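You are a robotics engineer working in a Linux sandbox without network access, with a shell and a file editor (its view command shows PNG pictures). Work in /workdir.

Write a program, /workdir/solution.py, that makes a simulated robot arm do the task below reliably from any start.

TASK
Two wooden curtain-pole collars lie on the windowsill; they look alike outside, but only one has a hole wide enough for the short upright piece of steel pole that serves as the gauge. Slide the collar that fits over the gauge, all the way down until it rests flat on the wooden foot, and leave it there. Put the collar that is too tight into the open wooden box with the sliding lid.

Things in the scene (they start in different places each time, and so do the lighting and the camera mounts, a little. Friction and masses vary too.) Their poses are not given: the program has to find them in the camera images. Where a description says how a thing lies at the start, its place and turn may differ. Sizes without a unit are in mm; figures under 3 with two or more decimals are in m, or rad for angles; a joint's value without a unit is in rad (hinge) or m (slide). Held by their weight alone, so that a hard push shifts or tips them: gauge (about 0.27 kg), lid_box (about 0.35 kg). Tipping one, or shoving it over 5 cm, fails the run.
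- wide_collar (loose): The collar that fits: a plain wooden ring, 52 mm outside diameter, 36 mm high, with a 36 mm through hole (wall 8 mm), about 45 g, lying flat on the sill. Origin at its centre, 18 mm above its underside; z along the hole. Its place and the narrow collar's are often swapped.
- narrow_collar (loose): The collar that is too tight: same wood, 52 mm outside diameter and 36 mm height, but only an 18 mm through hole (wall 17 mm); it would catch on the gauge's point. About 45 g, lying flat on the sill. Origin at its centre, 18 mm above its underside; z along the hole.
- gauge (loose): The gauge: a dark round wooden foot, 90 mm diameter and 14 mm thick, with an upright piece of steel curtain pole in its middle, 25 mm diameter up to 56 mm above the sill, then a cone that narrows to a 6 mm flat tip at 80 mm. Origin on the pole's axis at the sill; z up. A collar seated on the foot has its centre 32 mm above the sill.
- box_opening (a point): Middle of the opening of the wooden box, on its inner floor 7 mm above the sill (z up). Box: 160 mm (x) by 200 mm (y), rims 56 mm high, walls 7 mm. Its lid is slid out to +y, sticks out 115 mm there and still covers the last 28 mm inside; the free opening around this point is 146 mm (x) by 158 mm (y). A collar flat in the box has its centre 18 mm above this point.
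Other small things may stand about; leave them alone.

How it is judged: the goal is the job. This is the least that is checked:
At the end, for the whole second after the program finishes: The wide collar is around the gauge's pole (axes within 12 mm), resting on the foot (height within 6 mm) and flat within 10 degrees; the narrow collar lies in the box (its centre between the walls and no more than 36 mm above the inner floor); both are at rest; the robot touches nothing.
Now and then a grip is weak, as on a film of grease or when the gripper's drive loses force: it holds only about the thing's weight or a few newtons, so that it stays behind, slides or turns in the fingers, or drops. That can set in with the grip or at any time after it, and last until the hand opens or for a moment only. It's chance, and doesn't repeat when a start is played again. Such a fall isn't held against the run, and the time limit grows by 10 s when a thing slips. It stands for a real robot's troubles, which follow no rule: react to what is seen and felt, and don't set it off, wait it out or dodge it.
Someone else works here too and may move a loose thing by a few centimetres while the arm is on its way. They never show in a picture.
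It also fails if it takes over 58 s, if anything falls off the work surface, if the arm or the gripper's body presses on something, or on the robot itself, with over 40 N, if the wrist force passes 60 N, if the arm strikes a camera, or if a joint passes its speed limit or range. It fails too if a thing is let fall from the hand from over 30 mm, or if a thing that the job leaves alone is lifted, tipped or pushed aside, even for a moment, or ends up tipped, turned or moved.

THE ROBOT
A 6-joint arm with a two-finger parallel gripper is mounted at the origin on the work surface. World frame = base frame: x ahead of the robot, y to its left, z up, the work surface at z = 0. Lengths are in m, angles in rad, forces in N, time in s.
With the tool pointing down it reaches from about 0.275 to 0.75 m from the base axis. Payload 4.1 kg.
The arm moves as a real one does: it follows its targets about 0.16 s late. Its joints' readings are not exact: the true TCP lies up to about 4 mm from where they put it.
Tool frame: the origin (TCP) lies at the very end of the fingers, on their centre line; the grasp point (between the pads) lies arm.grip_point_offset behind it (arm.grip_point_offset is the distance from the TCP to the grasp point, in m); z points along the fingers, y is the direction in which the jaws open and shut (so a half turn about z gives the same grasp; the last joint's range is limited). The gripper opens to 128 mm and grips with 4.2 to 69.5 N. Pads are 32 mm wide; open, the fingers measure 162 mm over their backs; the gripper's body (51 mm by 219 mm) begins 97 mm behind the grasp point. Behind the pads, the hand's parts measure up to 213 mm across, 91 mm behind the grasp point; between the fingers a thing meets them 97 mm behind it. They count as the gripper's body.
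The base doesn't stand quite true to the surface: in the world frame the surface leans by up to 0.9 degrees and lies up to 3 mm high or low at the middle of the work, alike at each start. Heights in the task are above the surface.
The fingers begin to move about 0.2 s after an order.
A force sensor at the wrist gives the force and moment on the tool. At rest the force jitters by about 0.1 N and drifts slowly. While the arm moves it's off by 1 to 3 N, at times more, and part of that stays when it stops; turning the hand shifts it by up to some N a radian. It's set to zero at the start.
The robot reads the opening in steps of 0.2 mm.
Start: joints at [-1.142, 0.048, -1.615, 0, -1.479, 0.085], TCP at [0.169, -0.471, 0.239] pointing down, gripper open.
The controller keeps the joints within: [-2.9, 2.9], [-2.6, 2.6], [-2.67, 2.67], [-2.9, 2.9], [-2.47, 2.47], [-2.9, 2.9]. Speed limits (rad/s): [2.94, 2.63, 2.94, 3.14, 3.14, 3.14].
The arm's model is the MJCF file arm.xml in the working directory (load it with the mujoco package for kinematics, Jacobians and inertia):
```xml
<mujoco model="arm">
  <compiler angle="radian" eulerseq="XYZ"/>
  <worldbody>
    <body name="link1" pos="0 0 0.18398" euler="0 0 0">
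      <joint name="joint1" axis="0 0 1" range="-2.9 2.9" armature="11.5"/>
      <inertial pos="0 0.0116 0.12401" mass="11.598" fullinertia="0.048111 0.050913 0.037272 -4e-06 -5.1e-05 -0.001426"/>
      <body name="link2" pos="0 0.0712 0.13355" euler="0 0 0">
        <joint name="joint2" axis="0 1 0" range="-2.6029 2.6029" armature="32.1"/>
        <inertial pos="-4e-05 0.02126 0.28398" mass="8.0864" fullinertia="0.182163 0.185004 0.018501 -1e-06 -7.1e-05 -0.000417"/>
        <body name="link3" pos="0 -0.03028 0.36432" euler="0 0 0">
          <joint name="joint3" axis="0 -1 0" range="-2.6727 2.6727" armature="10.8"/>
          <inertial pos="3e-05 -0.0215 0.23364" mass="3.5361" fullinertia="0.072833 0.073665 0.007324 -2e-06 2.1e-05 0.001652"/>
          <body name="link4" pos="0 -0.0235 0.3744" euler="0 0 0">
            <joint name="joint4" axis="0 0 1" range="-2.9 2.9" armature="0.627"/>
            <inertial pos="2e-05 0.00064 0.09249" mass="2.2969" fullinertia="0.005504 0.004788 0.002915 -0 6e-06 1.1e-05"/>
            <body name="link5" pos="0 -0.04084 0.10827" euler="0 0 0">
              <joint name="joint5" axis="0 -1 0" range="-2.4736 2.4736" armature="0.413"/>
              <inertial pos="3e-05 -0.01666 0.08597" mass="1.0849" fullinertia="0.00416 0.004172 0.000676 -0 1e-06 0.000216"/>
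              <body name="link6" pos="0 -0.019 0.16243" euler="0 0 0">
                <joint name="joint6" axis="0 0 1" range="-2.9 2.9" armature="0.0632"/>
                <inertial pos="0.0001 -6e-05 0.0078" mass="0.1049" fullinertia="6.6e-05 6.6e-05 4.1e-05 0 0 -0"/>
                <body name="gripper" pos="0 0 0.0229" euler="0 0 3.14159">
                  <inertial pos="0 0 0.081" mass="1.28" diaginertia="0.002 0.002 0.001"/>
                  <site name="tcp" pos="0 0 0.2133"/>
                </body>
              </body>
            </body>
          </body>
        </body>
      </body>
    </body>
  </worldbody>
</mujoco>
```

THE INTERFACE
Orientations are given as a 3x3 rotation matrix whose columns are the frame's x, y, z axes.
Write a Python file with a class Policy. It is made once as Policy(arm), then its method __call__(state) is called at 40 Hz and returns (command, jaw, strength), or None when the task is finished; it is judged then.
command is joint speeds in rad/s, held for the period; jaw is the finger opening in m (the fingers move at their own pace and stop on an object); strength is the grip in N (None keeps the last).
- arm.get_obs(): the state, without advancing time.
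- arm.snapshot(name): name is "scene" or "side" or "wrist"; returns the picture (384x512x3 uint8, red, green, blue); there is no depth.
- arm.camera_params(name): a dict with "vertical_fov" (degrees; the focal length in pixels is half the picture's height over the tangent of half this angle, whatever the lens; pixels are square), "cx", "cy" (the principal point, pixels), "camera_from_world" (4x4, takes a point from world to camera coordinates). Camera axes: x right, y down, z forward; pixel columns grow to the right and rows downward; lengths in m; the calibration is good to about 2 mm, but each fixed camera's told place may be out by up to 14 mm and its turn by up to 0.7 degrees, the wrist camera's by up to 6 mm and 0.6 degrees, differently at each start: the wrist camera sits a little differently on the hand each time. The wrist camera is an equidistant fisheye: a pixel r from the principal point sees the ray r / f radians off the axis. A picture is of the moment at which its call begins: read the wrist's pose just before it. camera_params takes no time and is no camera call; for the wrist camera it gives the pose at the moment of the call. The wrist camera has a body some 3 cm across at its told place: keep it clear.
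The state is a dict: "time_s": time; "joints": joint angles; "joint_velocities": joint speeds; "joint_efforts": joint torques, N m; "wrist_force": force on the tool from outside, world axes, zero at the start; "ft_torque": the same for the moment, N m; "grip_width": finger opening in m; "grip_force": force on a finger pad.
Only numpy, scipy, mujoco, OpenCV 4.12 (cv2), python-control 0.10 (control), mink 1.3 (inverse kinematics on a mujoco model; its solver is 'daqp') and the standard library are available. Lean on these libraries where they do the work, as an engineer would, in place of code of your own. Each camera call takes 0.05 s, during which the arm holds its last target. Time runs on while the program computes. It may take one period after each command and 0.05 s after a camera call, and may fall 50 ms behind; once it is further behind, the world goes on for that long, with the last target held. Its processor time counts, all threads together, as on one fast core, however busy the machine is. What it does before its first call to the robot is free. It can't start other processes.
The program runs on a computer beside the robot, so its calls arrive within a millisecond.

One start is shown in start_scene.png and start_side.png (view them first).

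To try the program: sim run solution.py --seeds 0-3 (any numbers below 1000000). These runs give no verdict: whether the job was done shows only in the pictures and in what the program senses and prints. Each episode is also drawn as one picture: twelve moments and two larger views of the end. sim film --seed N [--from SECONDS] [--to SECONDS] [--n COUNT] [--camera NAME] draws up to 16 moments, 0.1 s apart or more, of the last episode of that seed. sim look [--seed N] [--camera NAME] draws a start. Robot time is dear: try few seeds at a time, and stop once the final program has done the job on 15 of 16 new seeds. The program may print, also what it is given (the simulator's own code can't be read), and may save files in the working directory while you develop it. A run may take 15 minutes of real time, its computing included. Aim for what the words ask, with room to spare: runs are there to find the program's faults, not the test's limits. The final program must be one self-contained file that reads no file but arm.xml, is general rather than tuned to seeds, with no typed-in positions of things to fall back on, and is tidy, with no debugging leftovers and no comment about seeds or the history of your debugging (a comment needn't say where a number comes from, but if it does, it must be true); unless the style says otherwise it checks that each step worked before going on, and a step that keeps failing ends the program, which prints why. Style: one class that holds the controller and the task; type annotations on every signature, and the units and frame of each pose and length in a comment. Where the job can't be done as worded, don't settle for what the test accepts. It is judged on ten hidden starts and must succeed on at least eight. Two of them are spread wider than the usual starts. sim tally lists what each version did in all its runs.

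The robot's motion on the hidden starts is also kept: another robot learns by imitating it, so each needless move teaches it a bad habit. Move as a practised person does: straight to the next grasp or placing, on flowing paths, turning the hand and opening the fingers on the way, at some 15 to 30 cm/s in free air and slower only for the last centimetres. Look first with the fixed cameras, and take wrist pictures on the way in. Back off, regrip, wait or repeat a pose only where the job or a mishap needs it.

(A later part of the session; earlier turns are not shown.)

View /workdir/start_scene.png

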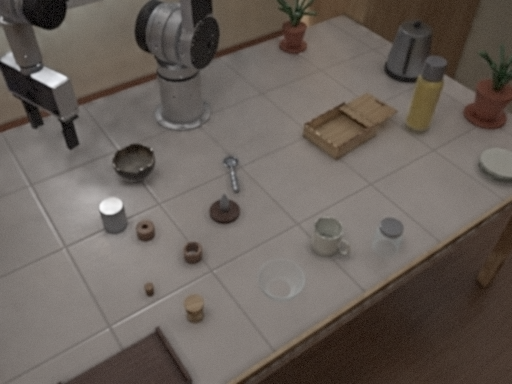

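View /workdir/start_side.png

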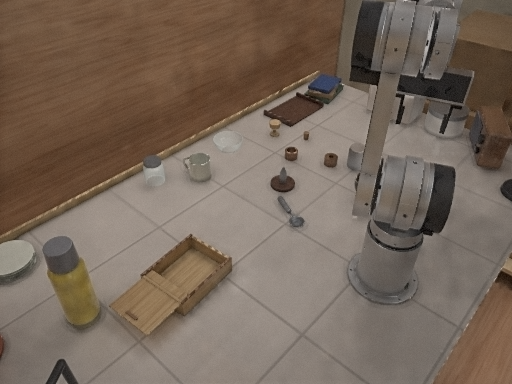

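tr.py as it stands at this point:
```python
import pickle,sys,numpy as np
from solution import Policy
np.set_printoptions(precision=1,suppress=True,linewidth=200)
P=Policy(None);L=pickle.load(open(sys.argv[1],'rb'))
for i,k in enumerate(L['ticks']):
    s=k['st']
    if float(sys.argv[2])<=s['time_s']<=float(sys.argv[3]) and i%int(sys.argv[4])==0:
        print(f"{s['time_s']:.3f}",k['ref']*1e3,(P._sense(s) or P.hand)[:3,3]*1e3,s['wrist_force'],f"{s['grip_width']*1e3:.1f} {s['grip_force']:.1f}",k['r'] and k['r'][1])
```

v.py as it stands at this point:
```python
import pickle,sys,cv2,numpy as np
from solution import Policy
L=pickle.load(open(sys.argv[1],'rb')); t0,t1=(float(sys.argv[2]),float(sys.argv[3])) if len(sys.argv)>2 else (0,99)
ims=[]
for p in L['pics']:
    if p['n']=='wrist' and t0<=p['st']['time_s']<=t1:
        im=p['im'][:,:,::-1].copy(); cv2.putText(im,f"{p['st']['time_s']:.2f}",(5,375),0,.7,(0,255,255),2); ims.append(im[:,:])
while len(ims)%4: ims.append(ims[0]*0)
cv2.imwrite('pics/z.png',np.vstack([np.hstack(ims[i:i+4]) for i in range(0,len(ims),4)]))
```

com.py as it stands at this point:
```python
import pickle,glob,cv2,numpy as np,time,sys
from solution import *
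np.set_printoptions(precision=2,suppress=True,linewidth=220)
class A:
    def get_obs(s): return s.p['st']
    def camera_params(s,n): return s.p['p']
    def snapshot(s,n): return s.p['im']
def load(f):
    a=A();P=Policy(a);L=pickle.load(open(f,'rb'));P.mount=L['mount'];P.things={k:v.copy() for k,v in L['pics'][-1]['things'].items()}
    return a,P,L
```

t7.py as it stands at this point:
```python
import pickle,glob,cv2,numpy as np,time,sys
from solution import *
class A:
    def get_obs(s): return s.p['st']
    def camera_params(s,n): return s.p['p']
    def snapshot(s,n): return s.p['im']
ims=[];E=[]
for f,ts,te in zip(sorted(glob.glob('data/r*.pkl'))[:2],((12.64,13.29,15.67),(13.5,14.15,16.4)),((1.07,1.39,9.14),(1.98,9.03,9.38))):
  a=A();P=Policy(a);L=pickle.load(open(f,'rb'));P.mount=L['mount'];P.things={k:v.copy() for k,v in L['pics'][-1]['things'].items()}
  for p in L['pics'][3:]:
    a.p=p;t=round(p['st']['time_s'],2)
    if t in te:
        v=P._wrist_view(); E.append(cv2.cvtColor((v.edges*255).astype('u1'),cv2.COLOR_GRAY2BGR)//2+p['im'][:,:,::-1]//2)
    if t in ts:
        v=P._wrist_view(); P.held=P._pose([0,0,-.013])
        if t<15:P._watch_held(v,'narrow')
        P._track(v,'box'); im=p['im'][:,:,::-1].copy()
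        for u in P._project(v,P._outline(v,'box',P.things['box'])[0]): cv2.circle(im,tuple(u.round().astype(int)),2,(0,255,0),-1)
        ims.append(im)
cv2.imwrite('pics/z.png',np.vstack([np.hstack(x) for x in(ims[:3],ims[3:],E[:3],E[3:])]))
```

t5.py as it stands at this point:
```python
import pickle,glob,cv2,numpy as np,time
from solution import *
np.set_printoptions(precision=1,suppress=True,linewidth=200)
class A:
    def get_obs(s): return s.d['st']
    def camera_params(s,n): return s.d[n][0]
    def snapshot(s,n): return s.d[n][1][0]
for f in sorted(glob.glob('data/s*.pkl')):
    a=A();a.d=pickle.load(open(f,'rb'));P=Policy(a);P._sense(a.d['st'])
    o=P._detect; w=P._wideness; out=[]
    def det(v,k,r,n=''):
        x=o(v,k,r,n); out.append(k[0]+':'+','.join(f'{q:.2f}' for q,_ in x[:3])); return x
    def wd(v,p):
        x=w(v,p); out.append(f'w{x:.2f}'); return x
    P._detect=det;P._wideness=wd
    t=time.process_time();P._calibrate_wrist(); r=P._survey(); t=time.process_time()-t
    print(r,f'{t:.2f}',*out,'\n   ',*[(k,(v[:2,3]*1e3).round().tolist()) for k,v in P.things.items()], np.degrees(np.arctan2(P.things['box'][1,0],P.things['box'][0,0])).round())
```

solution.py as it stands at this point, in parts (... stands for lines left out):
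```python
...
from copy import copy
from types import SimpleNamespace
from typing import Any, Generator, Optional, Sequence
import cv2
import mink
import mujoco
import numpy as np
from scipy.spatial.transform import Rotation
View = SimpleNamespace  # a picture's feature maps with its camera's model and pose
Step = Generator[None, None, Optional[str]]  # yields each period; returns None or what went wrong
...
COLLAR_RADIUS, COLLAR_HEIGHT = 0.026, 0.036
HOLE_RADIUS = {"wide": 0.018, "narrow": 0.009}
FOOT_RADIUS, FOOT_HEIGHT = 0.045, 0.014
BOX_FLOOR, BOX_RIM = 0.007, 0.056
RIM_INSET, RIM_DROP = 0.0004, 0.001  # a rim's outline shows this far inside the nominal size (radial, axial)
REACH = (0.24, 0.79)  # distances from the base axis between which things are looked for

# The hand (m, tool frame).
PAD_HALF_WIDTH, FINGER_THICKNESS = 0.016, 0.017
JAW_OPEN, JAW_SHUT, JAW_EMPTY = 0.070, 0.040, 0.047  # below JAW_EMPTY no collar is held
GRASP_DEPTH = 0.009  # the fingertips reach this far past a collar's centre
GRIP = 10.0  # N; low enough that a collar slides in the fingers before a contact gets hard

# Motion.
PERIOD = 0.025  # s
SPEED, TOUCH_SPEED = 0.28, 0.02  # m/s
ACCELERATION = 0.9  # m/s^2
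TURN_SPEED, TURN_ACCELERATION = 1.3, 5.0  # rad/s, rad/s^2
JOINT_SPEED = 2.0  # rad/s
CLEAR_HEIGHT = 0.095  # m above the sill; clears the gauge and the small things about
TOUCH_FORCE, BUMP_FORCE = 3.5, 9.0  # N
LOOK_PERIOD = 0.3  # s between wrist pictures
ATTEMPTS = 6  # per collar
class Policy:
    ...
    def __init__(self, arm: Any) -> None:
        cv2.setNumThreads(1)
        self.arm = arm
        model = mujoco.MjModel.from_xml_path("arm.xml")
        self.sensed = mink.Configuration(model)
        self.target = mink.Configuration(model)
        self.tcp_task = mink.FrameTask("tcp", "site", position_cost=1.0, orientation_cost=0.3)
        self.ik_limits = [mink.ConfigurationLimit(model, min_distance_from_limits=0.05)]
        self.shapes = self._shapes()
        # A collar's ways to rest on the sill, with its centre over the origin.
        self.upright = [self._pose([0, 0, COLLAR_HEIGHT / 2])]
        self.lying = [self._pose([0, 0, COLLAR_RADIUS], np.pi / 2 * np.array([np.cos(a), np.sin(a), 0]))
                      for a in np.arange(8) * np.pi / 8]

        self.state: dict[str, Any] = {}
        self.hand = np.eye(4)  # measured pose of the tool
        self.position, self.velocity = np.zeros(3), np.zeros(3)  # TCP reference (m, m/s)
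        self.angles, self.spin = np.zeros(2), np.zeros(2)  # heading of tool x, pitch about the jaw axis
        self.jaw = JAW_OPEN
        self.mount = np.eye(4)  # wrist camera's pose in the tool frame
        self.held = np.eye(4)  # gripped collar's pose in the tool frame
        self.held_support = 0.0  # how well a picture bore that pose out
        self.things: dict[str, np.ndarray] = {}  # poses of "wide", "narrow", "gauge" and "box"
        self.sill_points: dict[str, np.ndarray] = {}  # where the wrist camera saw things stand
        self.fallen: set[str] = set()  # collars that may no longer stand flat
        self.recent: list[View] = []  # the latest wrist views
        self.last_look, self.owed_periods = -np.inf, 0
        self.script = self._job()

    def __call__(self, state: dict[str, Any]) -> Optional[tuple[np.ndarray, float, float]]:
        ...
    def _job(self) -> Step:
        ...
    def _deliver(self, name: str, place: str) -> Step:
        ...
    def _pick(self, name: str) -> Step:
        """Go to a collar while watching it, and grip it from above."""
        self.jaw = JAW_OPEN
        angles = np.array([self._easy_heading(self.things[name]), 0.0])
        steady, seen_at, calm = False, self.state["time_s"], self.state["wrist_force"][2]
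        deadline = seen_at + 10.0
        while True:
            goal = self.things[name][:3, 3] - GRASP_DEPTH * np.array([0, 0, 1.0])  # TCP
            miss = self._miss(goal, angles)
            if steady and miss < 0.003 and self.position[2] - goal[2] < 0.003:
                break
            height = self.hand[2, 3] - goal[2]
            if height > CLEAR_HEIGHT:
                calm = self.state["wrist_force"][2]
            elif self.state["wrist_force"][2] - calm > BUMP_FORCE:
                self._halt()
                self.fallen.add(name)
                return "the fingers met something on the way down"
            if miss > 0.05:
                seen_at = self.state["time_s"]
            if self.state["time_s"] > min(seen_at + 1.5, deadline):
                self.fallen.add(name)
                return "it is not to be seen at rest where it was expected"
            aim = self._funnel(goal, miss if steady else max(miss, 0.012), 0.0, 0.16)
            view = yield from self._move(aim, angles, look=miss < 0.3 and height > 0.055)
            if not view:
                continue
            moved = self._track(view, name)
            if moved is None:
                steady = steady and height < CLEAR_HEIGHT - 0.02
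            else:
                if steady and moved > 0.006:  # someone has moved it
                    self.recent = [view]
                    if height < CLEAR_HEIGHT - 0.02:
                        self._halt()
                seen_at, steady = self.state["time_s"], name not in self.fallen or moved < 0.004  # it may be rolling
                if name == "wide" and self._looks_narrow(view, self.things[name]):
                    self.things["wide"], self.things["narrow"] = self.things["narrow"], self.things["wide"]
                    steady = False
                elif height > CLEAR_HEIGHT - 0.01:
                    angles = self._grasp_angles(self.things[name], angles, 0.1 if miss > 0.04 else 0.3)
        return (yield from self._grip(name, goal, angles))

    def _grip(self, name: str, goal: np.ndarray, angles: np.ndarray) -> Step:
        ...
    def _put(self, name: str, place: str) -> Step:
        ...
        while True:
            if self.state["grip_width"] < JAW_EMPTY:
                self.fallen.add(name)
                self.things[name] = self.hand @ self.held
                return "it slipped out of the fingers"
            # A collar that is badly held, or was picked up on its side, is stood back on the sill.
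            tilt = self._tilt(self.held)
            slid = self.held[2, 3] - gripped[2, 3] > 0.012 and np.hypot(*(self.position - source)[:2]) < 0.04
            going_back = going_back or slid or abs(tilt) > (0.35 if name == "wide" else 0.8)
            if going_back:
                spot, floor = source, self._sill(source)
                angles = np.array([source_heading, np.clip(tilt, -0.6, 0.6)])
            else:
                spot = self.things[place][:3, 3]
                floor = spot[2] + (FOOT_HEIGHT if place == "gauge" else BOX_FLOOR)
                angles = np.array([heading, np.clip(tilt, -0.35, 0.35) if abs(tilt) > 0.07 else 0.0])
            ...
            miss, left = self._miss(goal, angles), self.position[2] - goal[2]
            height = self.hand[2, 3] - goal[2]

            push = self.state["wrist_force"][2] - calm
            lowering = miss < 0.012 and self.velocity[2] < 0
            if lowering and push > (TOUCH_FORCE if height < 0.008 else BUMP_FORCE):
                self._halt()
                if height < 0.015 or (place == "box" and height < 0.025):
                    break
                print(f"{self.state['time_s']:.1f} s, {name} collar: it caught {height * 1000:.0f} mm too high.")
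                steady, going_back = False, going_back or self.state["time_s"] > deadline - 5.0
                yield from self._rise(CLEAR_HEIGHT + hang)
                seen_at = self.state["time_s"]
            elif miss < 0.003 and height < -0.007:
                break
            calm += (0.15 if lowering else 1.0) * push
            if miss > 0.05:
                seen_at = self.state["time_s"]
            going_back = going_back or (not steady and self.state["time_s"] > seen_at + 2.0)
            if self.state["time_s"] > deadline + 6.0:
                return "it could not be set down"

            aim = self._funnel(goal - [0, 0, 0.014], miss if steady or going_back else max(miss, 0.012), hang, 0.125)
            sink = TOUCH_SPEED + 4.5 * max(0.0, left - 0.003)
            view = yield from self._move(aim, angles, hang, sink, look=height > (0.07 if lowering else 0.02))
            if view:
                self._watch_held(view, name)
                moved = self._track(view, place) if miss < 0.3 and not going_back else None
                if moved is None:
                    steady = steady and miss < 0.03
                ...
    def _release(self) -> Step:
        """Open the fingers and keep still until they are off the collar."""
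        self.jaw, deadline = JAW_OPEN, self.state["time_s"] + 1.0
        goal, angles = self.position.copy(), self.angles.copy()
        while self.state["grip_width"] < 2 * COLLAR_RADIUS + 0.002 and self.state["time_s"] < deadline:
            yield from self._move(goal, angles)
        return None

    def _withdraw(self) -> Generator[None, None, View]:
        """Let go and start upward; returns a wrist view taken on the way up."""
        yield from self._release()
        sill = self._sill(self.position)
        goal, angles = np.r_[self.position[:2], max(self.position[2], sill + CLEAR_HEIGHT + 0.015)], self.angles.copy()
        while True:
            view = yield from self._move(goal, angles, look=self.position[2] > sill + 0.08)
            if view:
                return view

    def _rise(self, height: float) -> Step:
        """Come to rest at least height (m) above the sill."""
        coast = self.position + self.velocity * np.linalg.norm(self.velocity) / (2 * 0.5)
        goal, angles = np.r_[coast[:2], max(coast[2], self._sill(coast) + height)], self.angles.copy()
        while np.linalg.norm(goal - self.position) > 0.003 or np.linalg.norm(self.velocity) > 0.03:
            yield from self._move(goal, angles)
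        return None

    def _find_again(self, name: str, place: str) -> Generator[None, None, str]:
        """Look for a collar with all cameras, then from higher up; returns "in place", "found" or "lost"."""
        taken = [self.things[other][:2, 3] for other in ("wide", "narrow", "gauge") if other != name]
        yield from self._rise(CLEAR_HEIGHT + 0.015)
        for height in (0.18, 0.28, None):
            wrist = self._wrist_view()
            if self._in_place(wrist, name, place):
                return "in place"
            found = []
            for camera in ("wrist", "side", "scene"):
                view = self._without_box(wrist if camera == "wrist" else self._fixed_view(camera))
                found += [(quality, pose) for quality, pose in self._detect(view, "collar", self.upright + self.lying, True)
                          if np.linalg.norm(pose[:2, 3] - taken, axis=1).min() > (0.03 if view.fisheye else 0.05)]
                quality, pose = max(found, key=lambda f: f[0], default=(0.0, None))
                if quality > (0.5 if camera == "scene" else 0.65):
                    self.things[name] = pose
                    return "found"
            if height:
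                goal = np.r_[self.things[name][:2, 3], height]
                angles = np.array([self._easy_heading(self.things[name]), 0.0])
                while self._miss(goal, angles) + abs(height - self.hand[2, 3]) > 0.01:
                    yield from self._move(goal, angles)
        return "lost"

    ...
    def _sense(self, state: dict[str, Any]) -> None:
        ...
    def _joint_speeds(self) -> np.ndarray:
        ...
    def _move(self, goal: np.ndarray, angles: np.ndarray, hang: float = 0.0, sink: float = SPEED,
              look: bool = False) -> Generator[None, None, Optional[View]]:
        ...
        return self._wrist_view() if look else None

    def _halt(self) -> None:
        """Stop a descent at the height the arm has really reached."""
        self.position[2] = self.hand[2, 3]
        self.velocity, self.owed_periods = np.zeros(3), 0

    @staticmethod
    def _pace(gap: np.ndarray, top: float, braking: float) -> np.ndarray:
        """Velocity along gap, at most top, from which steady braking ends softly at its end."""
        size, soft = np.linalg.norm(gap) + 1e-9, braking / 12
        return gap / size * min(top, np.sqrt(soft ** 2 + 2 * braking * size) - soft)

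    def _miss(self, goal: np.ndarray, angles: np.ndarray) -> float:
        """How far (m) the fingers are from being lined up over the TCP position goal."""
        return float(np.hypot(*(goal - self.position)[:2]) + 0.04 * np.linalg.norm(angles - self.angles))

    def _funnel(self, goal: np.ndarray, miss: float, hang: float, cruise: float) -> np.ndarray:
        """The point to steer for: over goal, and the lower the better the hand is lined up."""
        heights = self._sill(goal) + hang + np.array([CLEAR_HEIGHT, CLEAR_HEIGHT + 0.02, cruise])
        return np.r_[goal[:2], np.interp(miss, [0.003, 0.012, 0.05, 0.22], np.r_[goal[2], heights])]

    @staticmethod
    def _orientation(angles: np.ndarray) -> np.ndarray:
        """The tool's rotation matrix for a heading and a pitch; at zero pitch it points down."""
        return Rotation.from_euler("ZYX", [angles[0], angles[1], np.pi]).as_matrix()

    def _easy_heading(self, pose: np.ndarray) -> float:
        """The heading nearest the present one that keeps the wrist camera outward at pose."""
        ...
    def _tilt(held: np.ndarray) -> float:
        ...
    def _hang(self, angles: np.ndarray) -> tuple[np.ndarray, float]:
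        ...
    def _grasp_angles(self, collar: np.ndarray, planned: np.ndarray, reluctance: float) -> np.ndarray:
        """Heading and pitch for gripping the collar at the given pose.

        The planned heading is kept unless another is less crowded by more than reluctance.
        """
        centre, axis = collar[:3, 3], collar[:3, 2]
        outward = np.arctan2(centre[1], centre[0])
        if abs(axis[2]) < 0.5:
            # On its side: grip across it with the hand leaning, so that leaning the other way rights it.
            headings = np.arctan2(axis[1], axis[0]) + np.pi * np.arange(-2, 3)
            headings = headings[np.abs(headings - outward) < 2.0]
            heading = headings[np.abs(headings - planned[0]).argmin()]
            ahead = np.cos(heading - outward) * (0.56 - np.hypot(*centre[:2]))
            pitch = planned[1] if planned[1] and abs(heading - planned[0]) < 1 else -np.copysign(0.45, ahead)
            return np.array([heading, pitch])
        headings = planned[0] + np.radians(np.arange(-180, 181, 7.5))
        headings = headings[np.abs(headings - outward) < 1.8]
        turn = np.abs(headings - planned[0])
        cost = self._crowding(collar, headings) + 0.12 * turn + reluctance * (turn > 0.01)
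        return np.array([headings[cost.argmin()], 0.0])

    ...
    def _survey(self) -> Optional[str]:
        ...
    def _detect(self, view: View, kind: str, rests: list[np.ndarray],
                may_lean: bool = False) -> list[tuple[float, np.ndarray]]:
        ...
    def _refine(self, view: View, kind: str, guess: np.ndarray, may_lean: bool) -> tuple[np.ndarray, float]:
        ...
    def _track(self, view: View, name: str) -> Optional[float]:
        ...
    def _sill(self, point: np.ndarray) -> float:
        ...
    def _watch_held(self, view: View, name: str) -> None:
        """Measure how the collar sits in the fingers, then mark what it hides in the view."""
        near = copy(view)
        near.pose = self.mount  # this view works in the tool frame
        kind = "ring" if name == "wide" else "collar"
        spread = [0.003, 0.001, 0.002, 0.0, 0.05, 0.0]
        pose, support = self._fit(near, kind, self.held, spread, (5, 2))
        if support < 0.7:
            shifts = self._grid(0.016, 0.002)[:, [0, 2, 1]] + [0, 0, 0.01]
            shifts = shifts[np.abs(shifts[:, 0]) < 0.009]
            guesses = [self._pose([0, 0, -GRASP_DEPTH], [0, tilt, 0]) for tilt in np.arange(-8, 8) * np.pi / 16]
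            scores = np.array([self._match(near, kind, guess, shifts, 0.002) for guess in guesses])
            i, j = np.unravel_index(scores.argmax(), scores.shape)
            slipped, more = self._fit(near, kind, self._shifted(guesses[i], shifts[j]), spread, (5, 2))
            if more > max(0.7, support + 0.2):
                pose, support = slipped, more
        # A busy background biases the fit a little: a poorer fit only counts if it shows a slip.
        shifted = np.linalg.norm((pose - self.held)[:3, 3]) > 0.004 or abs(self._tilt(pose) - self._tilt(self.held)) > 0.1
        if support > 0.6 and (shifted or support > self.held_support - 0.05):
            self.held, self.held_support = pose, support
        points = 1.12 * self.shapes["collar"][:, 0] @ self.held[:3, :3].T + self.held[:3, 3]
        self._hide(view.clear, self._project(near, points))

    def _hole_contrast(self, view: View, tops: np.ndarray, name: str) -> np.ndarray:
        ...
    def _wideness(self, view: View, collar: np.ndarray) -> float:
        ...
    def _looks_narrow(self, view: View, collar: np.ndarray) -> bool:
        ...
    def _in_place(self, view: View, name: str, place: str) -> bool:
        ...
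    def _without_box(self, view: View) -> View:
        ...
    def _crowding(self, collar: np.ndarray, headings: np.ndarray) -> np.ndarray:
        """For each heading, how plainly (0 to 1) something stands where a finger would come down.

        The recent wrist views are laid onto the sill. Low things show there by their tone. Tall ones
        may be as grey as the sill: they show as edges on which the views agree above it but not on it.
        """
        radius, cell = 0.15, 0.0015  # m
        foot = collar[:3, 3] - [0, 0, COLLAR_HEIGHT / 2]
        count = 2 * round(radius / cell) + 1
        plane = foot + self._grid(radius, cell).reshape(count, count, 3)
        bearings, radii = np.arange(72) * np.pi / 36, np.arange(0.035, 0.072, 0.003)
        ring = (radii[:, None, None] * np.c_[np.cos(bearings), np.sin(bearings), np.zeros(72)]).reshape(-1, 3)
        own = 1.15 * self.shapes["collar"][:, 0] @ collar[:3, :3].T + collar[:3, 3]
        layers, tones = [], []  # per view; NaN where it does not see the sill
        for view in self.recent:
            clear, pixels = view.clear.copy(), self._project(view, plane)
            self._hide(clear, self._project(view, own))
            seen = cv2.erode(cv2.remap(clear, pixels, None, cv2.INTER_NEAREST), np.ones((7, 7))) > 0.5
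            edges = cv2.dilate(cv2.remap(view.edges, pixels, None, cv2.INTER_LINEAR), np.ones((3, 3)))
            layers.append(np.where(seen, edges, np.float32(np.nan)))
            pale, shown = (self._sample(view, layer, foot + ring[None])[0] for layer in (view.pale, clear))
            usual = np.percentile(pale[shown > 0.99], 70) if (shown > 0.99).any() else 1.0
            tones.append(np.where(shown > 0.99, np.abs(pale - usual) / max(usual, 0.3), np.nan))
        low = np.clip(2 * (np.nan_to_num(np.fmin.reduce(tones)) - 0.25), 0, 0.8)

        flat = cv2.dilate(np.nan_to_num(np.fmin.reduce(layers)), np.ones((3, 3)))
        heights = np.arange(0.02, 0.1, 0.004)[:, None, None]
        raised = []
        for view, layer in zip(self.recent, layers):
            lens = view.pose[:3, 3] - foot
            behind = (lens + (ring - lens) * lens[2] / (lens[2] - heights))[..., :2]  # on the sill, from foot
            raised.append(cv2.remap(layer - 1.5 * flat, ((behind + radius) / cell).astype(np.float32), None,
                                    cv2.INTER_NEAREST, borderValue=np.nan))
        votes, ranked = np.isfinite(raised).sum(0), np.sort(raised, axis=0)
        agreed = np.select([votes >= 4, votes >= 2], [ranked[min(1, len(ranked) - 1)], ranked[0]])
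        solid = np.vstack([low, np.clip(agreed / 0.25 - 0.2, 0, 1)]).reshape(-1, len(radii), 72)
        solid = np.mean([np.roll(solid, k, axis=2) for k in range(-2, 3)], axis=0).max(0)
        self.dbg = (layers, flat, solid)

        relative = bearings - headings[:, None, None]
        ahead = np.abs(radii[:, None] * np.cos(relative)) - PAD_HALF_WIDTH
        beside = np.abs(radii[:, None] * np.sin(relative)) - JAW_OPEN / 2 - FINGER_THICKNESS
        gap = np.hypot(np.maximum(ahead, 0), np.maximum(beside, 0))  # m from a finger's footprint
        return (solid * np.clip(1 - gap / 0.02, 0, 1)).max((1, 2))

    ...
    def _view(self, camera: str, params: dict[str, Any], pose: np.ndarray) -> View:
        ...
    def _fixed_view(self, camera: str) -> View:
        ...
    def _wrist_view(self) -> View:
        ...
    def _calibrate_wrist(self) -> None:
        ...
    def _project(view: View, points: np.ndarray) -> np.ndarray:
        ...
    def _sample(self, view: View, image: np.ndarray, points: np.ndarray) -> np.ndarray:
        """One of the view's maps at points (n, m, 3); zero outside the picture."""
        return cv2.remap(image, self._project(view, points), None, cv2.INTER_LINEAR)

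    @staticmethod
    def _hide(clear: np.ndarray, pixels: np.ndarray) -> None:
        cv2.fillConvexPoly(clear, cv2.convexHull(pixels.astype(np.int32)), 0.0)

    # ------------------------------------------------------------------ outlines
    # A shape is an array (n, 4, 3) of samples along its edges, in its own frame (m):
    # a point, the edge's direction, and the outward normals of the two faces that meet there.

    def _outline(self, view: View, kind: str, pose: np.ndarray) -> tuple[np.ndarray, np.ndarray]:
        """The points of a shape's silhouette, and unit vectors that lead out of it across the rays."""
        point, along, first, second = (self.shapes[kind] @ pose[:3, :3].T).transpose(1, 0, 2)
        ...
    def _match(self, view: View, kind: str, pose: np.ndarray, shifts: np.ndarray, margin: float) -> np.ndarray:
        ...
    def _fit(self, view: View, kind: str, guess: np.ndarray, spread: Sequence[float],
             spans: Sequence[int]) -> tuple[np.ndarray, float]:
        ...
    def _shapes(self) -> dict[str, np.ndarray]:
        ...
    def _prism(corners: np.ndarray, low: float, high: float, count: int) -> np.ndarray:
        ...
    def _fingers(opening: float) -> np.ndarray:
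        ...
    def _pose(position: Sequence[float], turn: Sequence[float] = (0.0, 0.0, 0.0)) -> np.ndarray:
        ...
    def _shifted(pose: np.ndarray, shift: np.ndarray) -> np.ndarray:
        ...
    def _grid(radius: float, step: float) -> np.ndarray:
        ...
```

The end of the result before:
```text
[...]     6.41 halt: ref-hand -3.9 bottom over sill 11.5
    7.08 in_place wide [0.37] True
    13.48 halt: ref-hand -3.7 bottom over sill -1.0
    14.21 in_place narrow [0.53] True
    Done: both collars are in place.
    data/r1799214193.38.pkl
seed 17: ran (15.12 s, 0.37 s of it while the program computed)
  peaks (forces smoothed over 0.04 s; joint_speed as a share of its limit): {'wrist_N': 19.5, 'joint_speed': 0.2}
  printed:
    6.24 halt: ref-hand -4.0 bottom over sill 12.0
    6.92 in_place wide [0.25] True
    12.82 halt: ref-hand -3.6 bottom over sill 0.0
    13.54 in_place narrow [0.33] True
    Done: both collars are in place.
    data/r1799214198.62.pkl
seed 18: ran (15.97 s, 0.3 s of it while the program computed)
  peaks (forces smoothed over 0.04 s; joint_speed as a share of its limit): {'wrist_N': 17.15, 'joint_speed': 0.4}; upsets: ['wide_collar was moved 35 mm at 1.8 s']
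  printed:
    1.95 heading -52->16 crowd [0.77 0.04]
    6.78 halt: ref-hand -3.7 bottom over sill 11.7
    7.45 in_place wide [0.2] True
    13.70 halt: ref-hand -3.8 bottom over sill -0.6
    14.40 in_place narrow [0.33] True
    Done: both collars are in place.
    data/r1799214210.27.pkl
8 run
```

```bash
cd /workdir; python3 tr.py data/r1799214179.80.pkl 9.6 11.4 2; python3 v.py data/r1799214179.80.pkl 9.9 12.4; cp pics/z.png pics/a.png;python3 v.py data/r1799214179.80.pkl 1 2.2; cp pics/z.png pics/b.png; python3 v.py data/r1799214210.27.pkl 1.5 2.7; python3 -c "
import cv2,numpy as np;cv2.imwrite('pics/z.png',cv2.resize(np.vstack([cv2.imread('pics/%s.png'%k) for k in 'abz']),None,fx=.75,fy=.75,interpolation=cv2.INTER_AREA))"
cat > t11.py <<'E'
from com import *
for f in sorted(glob.glob('data/r17992141[6-9]*.pkl')+glob.glob('data/r17992142*.pkl')):
    a,P,L=load(f); K=L['ticks']; o=''
    for i in range(2,len(K)-1):
        if K[i]['r'] and K[i]['r'][1]>.06 and K[i-1]['r'][1]<.05:
            t=K[i]['st']['time_s'];P._sense(K[i]['st']); l=[x for x in L['txt'] if float(x.split()[0])<t][-1]
            hz=float(l.split('held [')[1].split(']')[0].split()[2]); pl=l.split()[1]; z=float(l.split('[')[1].split(']')[0].split()[2])
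            o+=f' {pl} xy {(P.hand[:2,3]*1e3).round()} z {z} err {P.hand[2,3]*1e3-hz-18-z-(14 if pl=="gauge" else 7):.1f} |'
    print(o)
E
python3 t11.py
```

View /workdir/pics/z.png

```text
9.600 [ 508.2 -286.2   34. ] [ 508.8 -285.1   58.3] [ 0.2  0.1 -0.1] 70.1 0.0 0.07
9.650 [ 508.2 -286.2   29. ] [ 508.1 -285.    49.8] [-0.4  0.8 -0.4] 70.1 0.0 0.07
9.700 [ 508.2 -286.2   24.7] [ 507.9 -285.    42.5] [ 0.2 -0.5 -0.9] 70.1 0.0 0.07
9.750 [ 508.2 -286.2   21.2] [ 507.9 -285.1   36.4] [ 0.2  0.1 -0.2] 70.1 0.0 0.07
9.800 [ 508.2 -286.2   18.4] [ 508.2 -285.4   31.3] [ 0.1  0.2 -0.6] 70.1 0.0 0.07
9.850 [ 508.2 -286.2   16.2] [ 508.6 -285.7   27.2] [-0.6  0.  -0.3] 70.1 0.0 0.07
9.900 [ 508.2 -286.2   14.6] [ 508.9 -286.    23.7] [-0.2 -0.4 -0.2] 70.1 0.0 0.07
9.950 [ 508.2 -286.2   13.4] [ 509.1 -286.2   20.9] [-0.3  0.1  0.1] 70.1 0.0 0.04
10.000 [ 508.2 -286.2   12.7] [ 509.2 -286.3   18.6] [-0.2  0.   0.3] 70.1 0.0 0.04
10.050 [ 508.2 -286.2   12.3] [ 509.2 -286.4   16.8] [ 0.2 -0.5 -0.2] 70.1 0.0 0.04
10.100 [ 508.2 -286.2   12. ] [ 509.2 -286.5   15.4] [-0.2 -0.  -0.5] 70.1 0.0 0.04
10.150 [ 508.2 -286.2   11.9] [ 509.2 -286.5   14.5] [-0.3  0.1 -0.2] 68.4 0.0 0.04
10.200 [ 508.2 -286.2   11.8] [ 509.2 -286.6   13.9] [-0.1 -0.1 -0.2] 61.4 0.0 0.04
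10.250 [ 508.2 -286.2   11.8] [ 509.3 -286.6   13.5] [ 0.7  1.5 -0.1] 52.2 0.3 0.04
10.300 [ 508.2 -286.2   13.4] [ 509.3 -286.6   13.4] [-0.8  1.1  7.8] 51.4 10.0 0.04
10.350 [ 508.2 -286.2   17.3] [ 509.3 -286.6   13.4] [-1.1  1.3  7.9] 51.4 10.0 0.04
10.400 [ 508.2 -286.2   23.5] [ 509.3 -286.6   13.5] [-0.   0.2  3.7] 51.4 10.0 0.04
10.450 [ 508.2 -286.2   31.9] [ 508.8 -286.4   14. ] [ 0.3 -0.4 -1.1] 50.5 6.7 0.04
10.500 [ 508.2 -286.2   42.6] [ 507.4 -285.8   16. ] [-0.5  0.  -1.5] 50.5 4.6 0.04
10.550 [ 508.2 -286.2   55.5] [ 506.3 -285.2   20.2] [-0.3 -0.  -1.4] 50.5 4.4 0.04
10.600 [ 508.2 -286.2   68.7] [ 505.9 -285.1   27.4] [-0.9 -0.  -1.8] 50.5 4.4 0.04
10.650 [ 508.2 -286.2   80.7] [ 506.2 -285.2   37.3] [-1.1  0.2 -1.8] 50.5 4.4 0.04
10.700 [ 508.1 -284.9  100.3] [ 506.9 -285.6   49.3] [-0.4 -0.  -0.3] 45.3 0.0 0.07
10.800 [ 508.1 -284.3  106.9] [ 509.2 -286.7   76.3] [ 0.4 -0.7  0.9] 40.6 0.0 0.07
10.850 [ 508.1 -284.   111.2] [ 510.5 -287.3   88.3] [ 0.3 -0.4  0.6] 40.1 0.0 0.07
10.900 [ 508.1 -284.   113.3] [ 511.  -287.3   98.5] [-0.7  0.6  0.9] 40.1 0.0 0.07
10.950 [ 508.1 -284.2  113.2] [ 511.2 -287.   106.4] [-0.1  0.7  1.7] 40.1 0.0 0.07
11.000 [ 508.1 -284.7  110.9] [ 511.2 -286.6  111.8] [0.4 0.1 1.9] 44.6 0.0 0.07
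11.050 [ 508.1 -285.2  106.6] [ 511.  -286.2  114.4] [0.2 0.  1.3] 53.1 0.0 0.07
11.100 [ 508.2 -285.7  103.3] [ 510.6 -285.9  114.4] [-0.2 -0.   0.9] 62.8 0.0 0.07
11.200 [ 508.2 -285.8  105. ] [ 509.3 -285.4  108.9] [ 0.5 -1.  -0.3] 69.1 0.0 0.07
11.250 [ 508.2 -285.8  107.8] [ 508.2 -284.9  105.1] [-0.4  0.  -0.5] 69.6 0.0 0.07
11.300 [ 508.2 -285.7  109.7] [ 506.9 -284.4  102.5] [-0.9  0.5 -1.2] 69.9 0.0 0.07
11.350 [ 508.1 -285.7  110.6] [ 506.4 -284.3  101.9] [-0.3 -0.  -0.8] 69.9 0.0 0.07
 gauge xy [ 606. -130.] z 3.0 err -1.8 | box xy [636. 192.] z -0.7 err -3.0 |
 gauge xy [ 521. -108.] z 3.5 err -2.3 | box xy [546. 377.] z -3.2 err -3.1 |
 gauge xy [500. -45.] z 1.2 err -1.4 | box xy [531. 208.] z -3.1 err -1.7 |
 gauge xy [552.  41.] z 3.4 err -4.3 | narrow xy [ 507. -286.] z 20.7 err 10.4 | box xy [452. 338.] z -1.9 err -3.5 |
 gauge xy [605.  70.] z 0.9 err -2.2 | box xy [460. 281.] z -1.5 err -5.7 |
 gauge xy [448.  47.] z -0.5 err -0.5 | box xy [617. 115.] z -1.8 err -1.8 |
 gauge xy [649. -87.] z 2.6 err -1.8 | box xy [441. 219.] z -1.1 err -3.2 |
 gauge xy [550. -12.] z 2.4 err -2.3 | box xy [589. 326.] z -3.5 err -2.0 |
```

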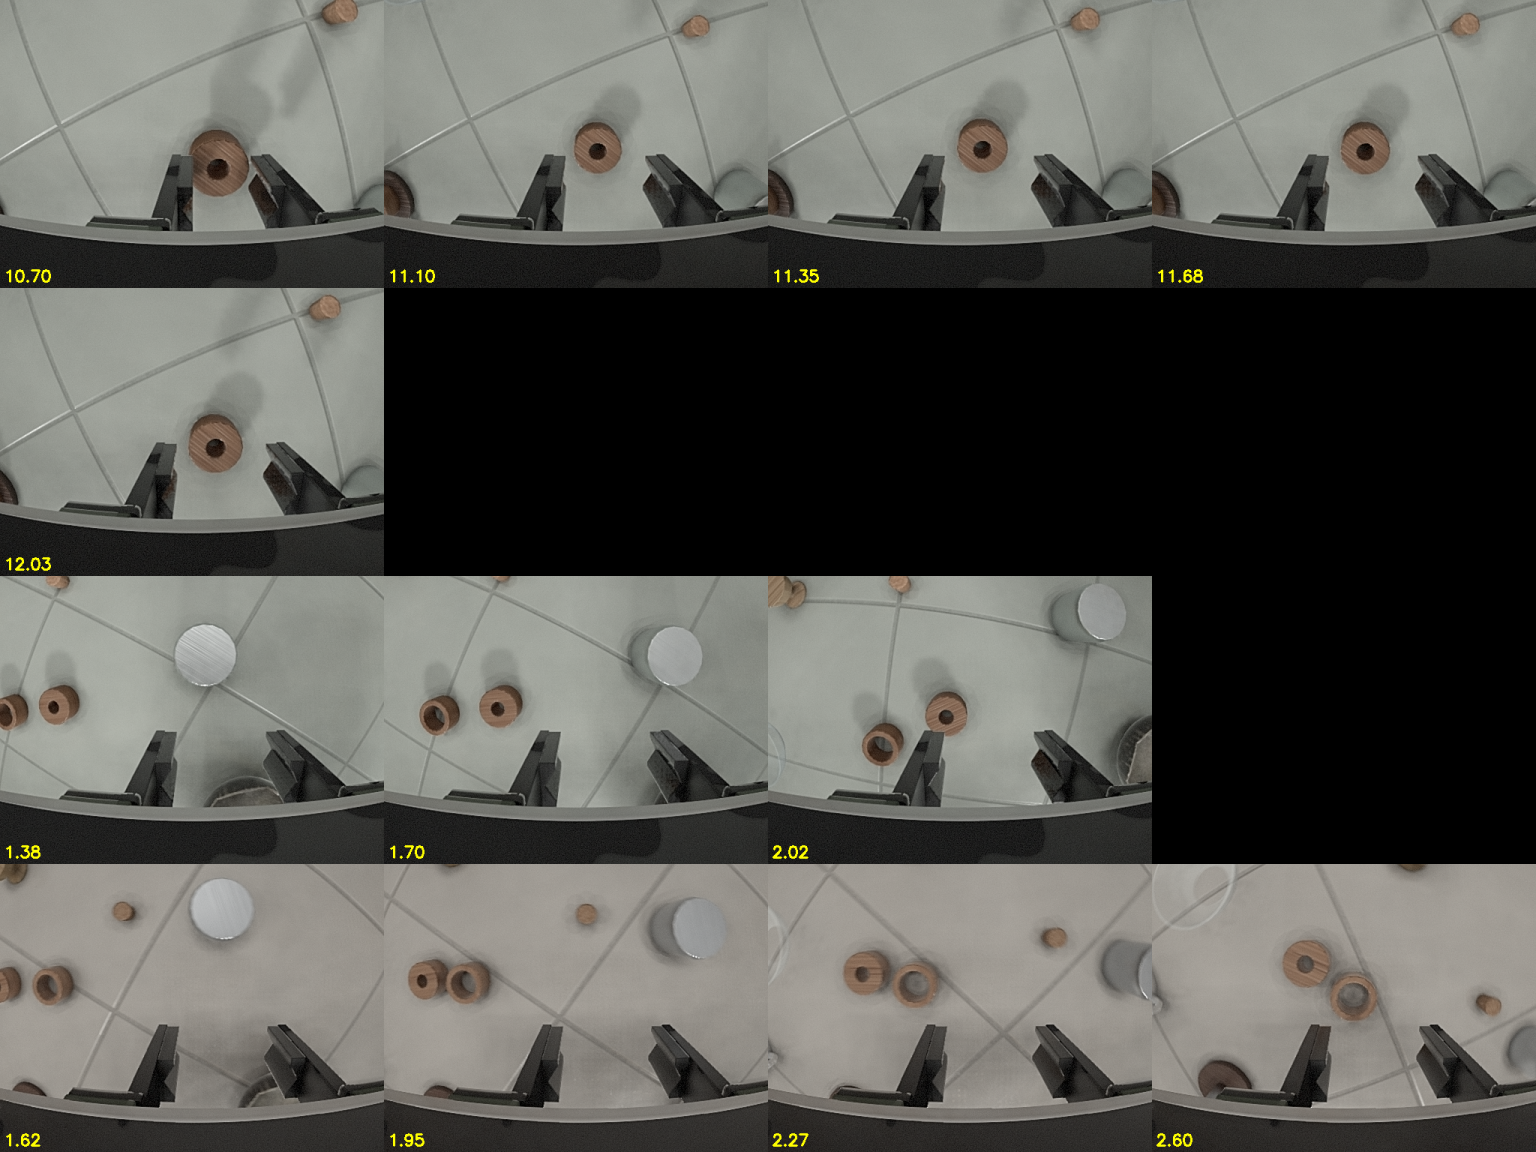

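```bash
cd /workdir; python3 - <<'E'
s=open('solution.py').read()
def rep(a,b):
    global s
    assert s.count(a)==1,(s.count(a),a); s=s.replace(a,b)
rep('''JAW_OPEN, JAW_SHUT, JAW_EMPTY = 0.070, 0.040, 0.047  # below JAW_EMPTY no collar is held
''','''JAW_OPEN, JAW_LOOSE, JAW_SHUT = 0.070, 0.063, 0.040  # for reaching, letting go and gripping
JAW_EMPTY = 0.047  # below this opening no collar is held
''')
rep("orientation_cost=0.3","orientation_cost=0.05")
rep('''            moved = self._track(view, name)
            if moved is None:
                steady = steady and height''','''            before = self.things[name]
            moved = self._track(view, name)
            if moved is None:
                steady = steady and height''')
rep('''                    self.recent = [view]
''','''                    for earlier in self.recent[:-1]:
                        self._hide_collar(earlier.clear, earlier, before)
''')
rep('''        points = 1.12 * self.shapes["collar"][:, 0] @ self.held[:3, :3].T + self.held[:3, 3]
        self._hide(view.clear, self._project(near, points))
''','''        self._hide_collar(view.clear, near, self.held)
''')
rep('''        own = 1.15 * self.shapes["collar"][:, 0] @ collar[:3, :3].T + collar[:3, 3]
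''','')
rep("            self._hide(clear, self._project(view, own))\n","            self._hide_collar(clear, view, collar)\n")
rep('''    # ------------------------------------------------------------------ outlines''','''    def _hide_collar(self, clear: np.ndarray, view: View, pose: np.ndarray) -> None:
        """Mask a collar at pose (in the view's frame) out of clear, with a little to spare."""
        self._hide(clear, self._project(view, 1.13 * self.shapes["collar"][:, 0] @ pose[:3, :3].T + pose[:3, 3]))

    # ------------------------------------------------------------------ outlines''')
rep('''            slid = self.held[2, 3] - gripped[2, 3] > 0.012 and np.hypot(*(self.position - source)[:2]) < 0.04
            going_back = going_back or slid or abs(tilt) > (0.35 if name == "wide" else 0.8)
''','''            weak = self.held[2, 3] - gripped[2, 3] > 0.012 or self.state["grip_force"] < 0.55 * GRIP
            going_back |= weak and np.hypot(*(self.position - source)[:2]) < 0.03
            going_back |= abs(tilt) > (0.35 if name == "wide" else 0.8)
''')
rep('''                if height < 0.015 or (place == "box" and height < 0.025):''','''                if height < (0.015 if place == "gauge" and not going_back else 0.025):''')
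rep("elif miss < 0.003 and height < -0.007:","elif miss < 0.003 and (height < -0.008 or self.hand[2, 3] < floor + 0.003):")
rep("left - 0.003)","left - 0.001)")
rep("goal - [0, 0, 0.014]","goal - [0, 0, 0.015]")
rep('''(not steady and self.state["time_s"] > seen_at + 2.0)''','''(not steady and self.state["time_s"] > seen_at + 3.0)''')
rep('''            sink = TOUCH_SPEED''','''            if not (steady or going_back) and self.state["time_s"] > seen_at + 0.9:
                aim[:2] -= 0.04 * self.hand[:2, 0]  # the collar may be hiding the place: look past it
            sink = TOUCH_SPEED''')
rep('''        self.jaw, deadline = JAW_OPEN, self.state["time_s"] + 1.0
        goal, angles = self.position.copy(), self.angles.copy()''','''        self.jaw, deadline = JAW_LOOSE, self.state["time_s"] + 1.0
        goal, angles = self._stopping_point(0.0), self.angles.copy()''')
rep('''        goal, angles = np.r_[self.position[:2], max(self.position[2], sill + CLEAR_HEIGHT + 0.015)], self.angles.copy()
''','''        goal, angles = self._stopping_point(CLEAR_HEIGHT + 0.015), self.angles.copy()
''')
rep('''        coast = self.position + self.velocity * np.linalg.norm(self.velocity) / (2 * 0.5)
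        goal, angles = np.r_[coast[:2], max(coast[2], self._sill(coast) + height)], self.angles.copy()
''','''        goal, angles = self._stopping_point(height), self.angles.copy()
''')
rep('''    @staticmethod
    def _pace''','''    def _stopping_point(self, height: float) -> np.ndarray:
        """Where the TCP comes to rest if it brakes now, raised to at least height (m) above the sill."""
        point = self.position + self.velocity * np.linalg.norm(self.velocity) / ACCELERATION
        return np.r_[point[:2], max(point[2], self._sill(point) + height)]

    @staticmethod
    def _pace''')
rep("for height in (0.18, 0.28, None):","for height in (0.17, 0.24, None):")
rep('''                goal = np.r_[self.things[name][:2, 3], height]
''','''                spot = self.things[name][:2, 3]
                goal = np.r_[spot * np.clip(np.hypot(*spot) - 0.03, 0.3, 0.68) / np.hypot(*spot), height]
''')
rep("abs(height - self.hand[2, 3]) > 0.01","abs(height - self.position[2]) > 0.002")
a=s.index("            ahead = np.cos(heading - outward)"); b=s.index("            return np.array([heading, pitch])")
s=s[:a]+'''            # Leaning moves the wrist in or out; the far lean is kept for the side with room for it.
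            side = np.sign(np.cos(heading - outward) * (0.53 - np.hypot(*centre[:2]))) or 1.0
            if planned[1] and abs(heading - planned[0]) < 1:
                side = -np.sign(planned[1])
            for pitch in -side * np.array([0.45, 0.35, 0.25, 0.15]):
                wrist = centre[:2] + WRIST_LENGTH * np.sin(pitch) * np.array([np.cos(heading), np.sin(heading)])
                if 0.25 < np.hypot(*wrist) < 0.77:
                    break
'''+s[b:]
rep("GRASP_DEPTH = 0.009","WRIST_LENGTH = 0.4  # from the wrist's centre to the TCP\nGRASP_DEPTH = 0.009")
open('solution.py','w').write(s)
E
cat > t12.py <<'E'
from com import *
import solution
ims=[];W={'wide':[],'narrow':[]}
for f in sorted(glob.glob('data/r*.pkl')):
  a,P,L=load(f); done=False; pics=[p for p in L['pics'] if p['n']=='wrist'][1:]; stage=0;was=False
  for k,p in enumerate(pics[:-1]):
    a.p=p;held=p['st']['grip_width']<.06
    if held!=was: stage+=1;was=held
    if stage>2:break
    v=P._wrist_view()
    if held or 'txt' not in L: continue
    name='wide' if stage==0 else 'narrow'; col=pics[k+1]['things'][name]
    if col[2,2]<.99 or (stage and any('wide' in l and abs(float(l.split()[0])-p['st']['time_s'])<.5 for l in L['txt'])): continue
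    if np.linalg.norm((v.pose-col)[:2,3])<.2 and not np.allclose(col,p['things'][name]): W[name].append(P._wideness(v,col))
    if stage==0 and k==2:
        c0=np.array([.45,-.47,0.002]); top=P._sample(v,v.rgb,c0+P._grid(.2,.00125).reshape(321,321,3))[:,:,::-1]; top=np.clip(top*120,0,255).astype('u1').copy()
        b,r=np.arange(72)*np.pi/36,np.arange(.035,.072,.003)
        for sh in P._grid(.16,.04):
            P._crowding(P._pose(c0+sh+[0,0,.018]),np.zeros(1)); so=P.dbg[2]
            for i,j in zip(*np.where(so>.25)):
                u=(160+(sh[:2]+r[i]*np.array([np.cos(b[j]),np.sin(b[j])]))/.00125).astype(int)
                if 0<=u.min() and u.max()<321: top[u[1],u[0]]=(0,int(255*(1-so[i,j])),255)
        ims.append(top)
for k,v in W.items():print(k,len(v),np.sort(v)[[0,1,2,-3,-2,-1]])
cv2.imwrite('pics/z.png',np.vstack([np.hstack(ims[i:i+5]) for i in (0,5,10)]))
E
python3 t12.py; sed 's/^np.set_print/import solution; solution.REACH=(.1,1.05)\nnp.set_print/' t5.py > t5b.py; python3 t5b.py | grep None | sed 's/.*g:[^ ]* c/c/' | cut -c1-40
```

View /workdir/pics/z.png

```text
wide 58 [0.01 0.02 0.12 0.56 0.61 0.65]
narrow 39 [-0.66 -0.65 -0.65 -0.3  -0.29 -0.28]
c:0.96,0.96,0.47 c:0.98,0.97,0.47 w0.06 
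c:0.98,0.93,0.35 c:0.97,0.93,0.45 w0.02 
c:0.80,0.73,0.27 c:0.85,0.83,0.37 w-0.62
c:0.86,0.84,0.35 c:0.97,0.88,0.43 w-0.49
c:0.80,0.67,0.46 c:0.96,0.78,0.34 w-0.34
c:0.77,0.71,0.47 c:0.91,0.80,0.34 w0.19 
c:0.94,0.85,0.37 c:0.93,0.92,0.39 w-0.40
c:0.80,0.71,0.33 c:0.91,0.77,0.49 w0.17 
c:0.73,0.67,0.34 c:0.89,0.84,0.38 w0.10 
c:0.94,0.88,0.51 c:0.84,0.75,0.34 w0.17 
c:0.79,0.76,0.48 c:0.87,0.71,0.29 w0.16 
c:0.95,0.90,0.42 c:0.89,0.81,0.36 w0.20
```

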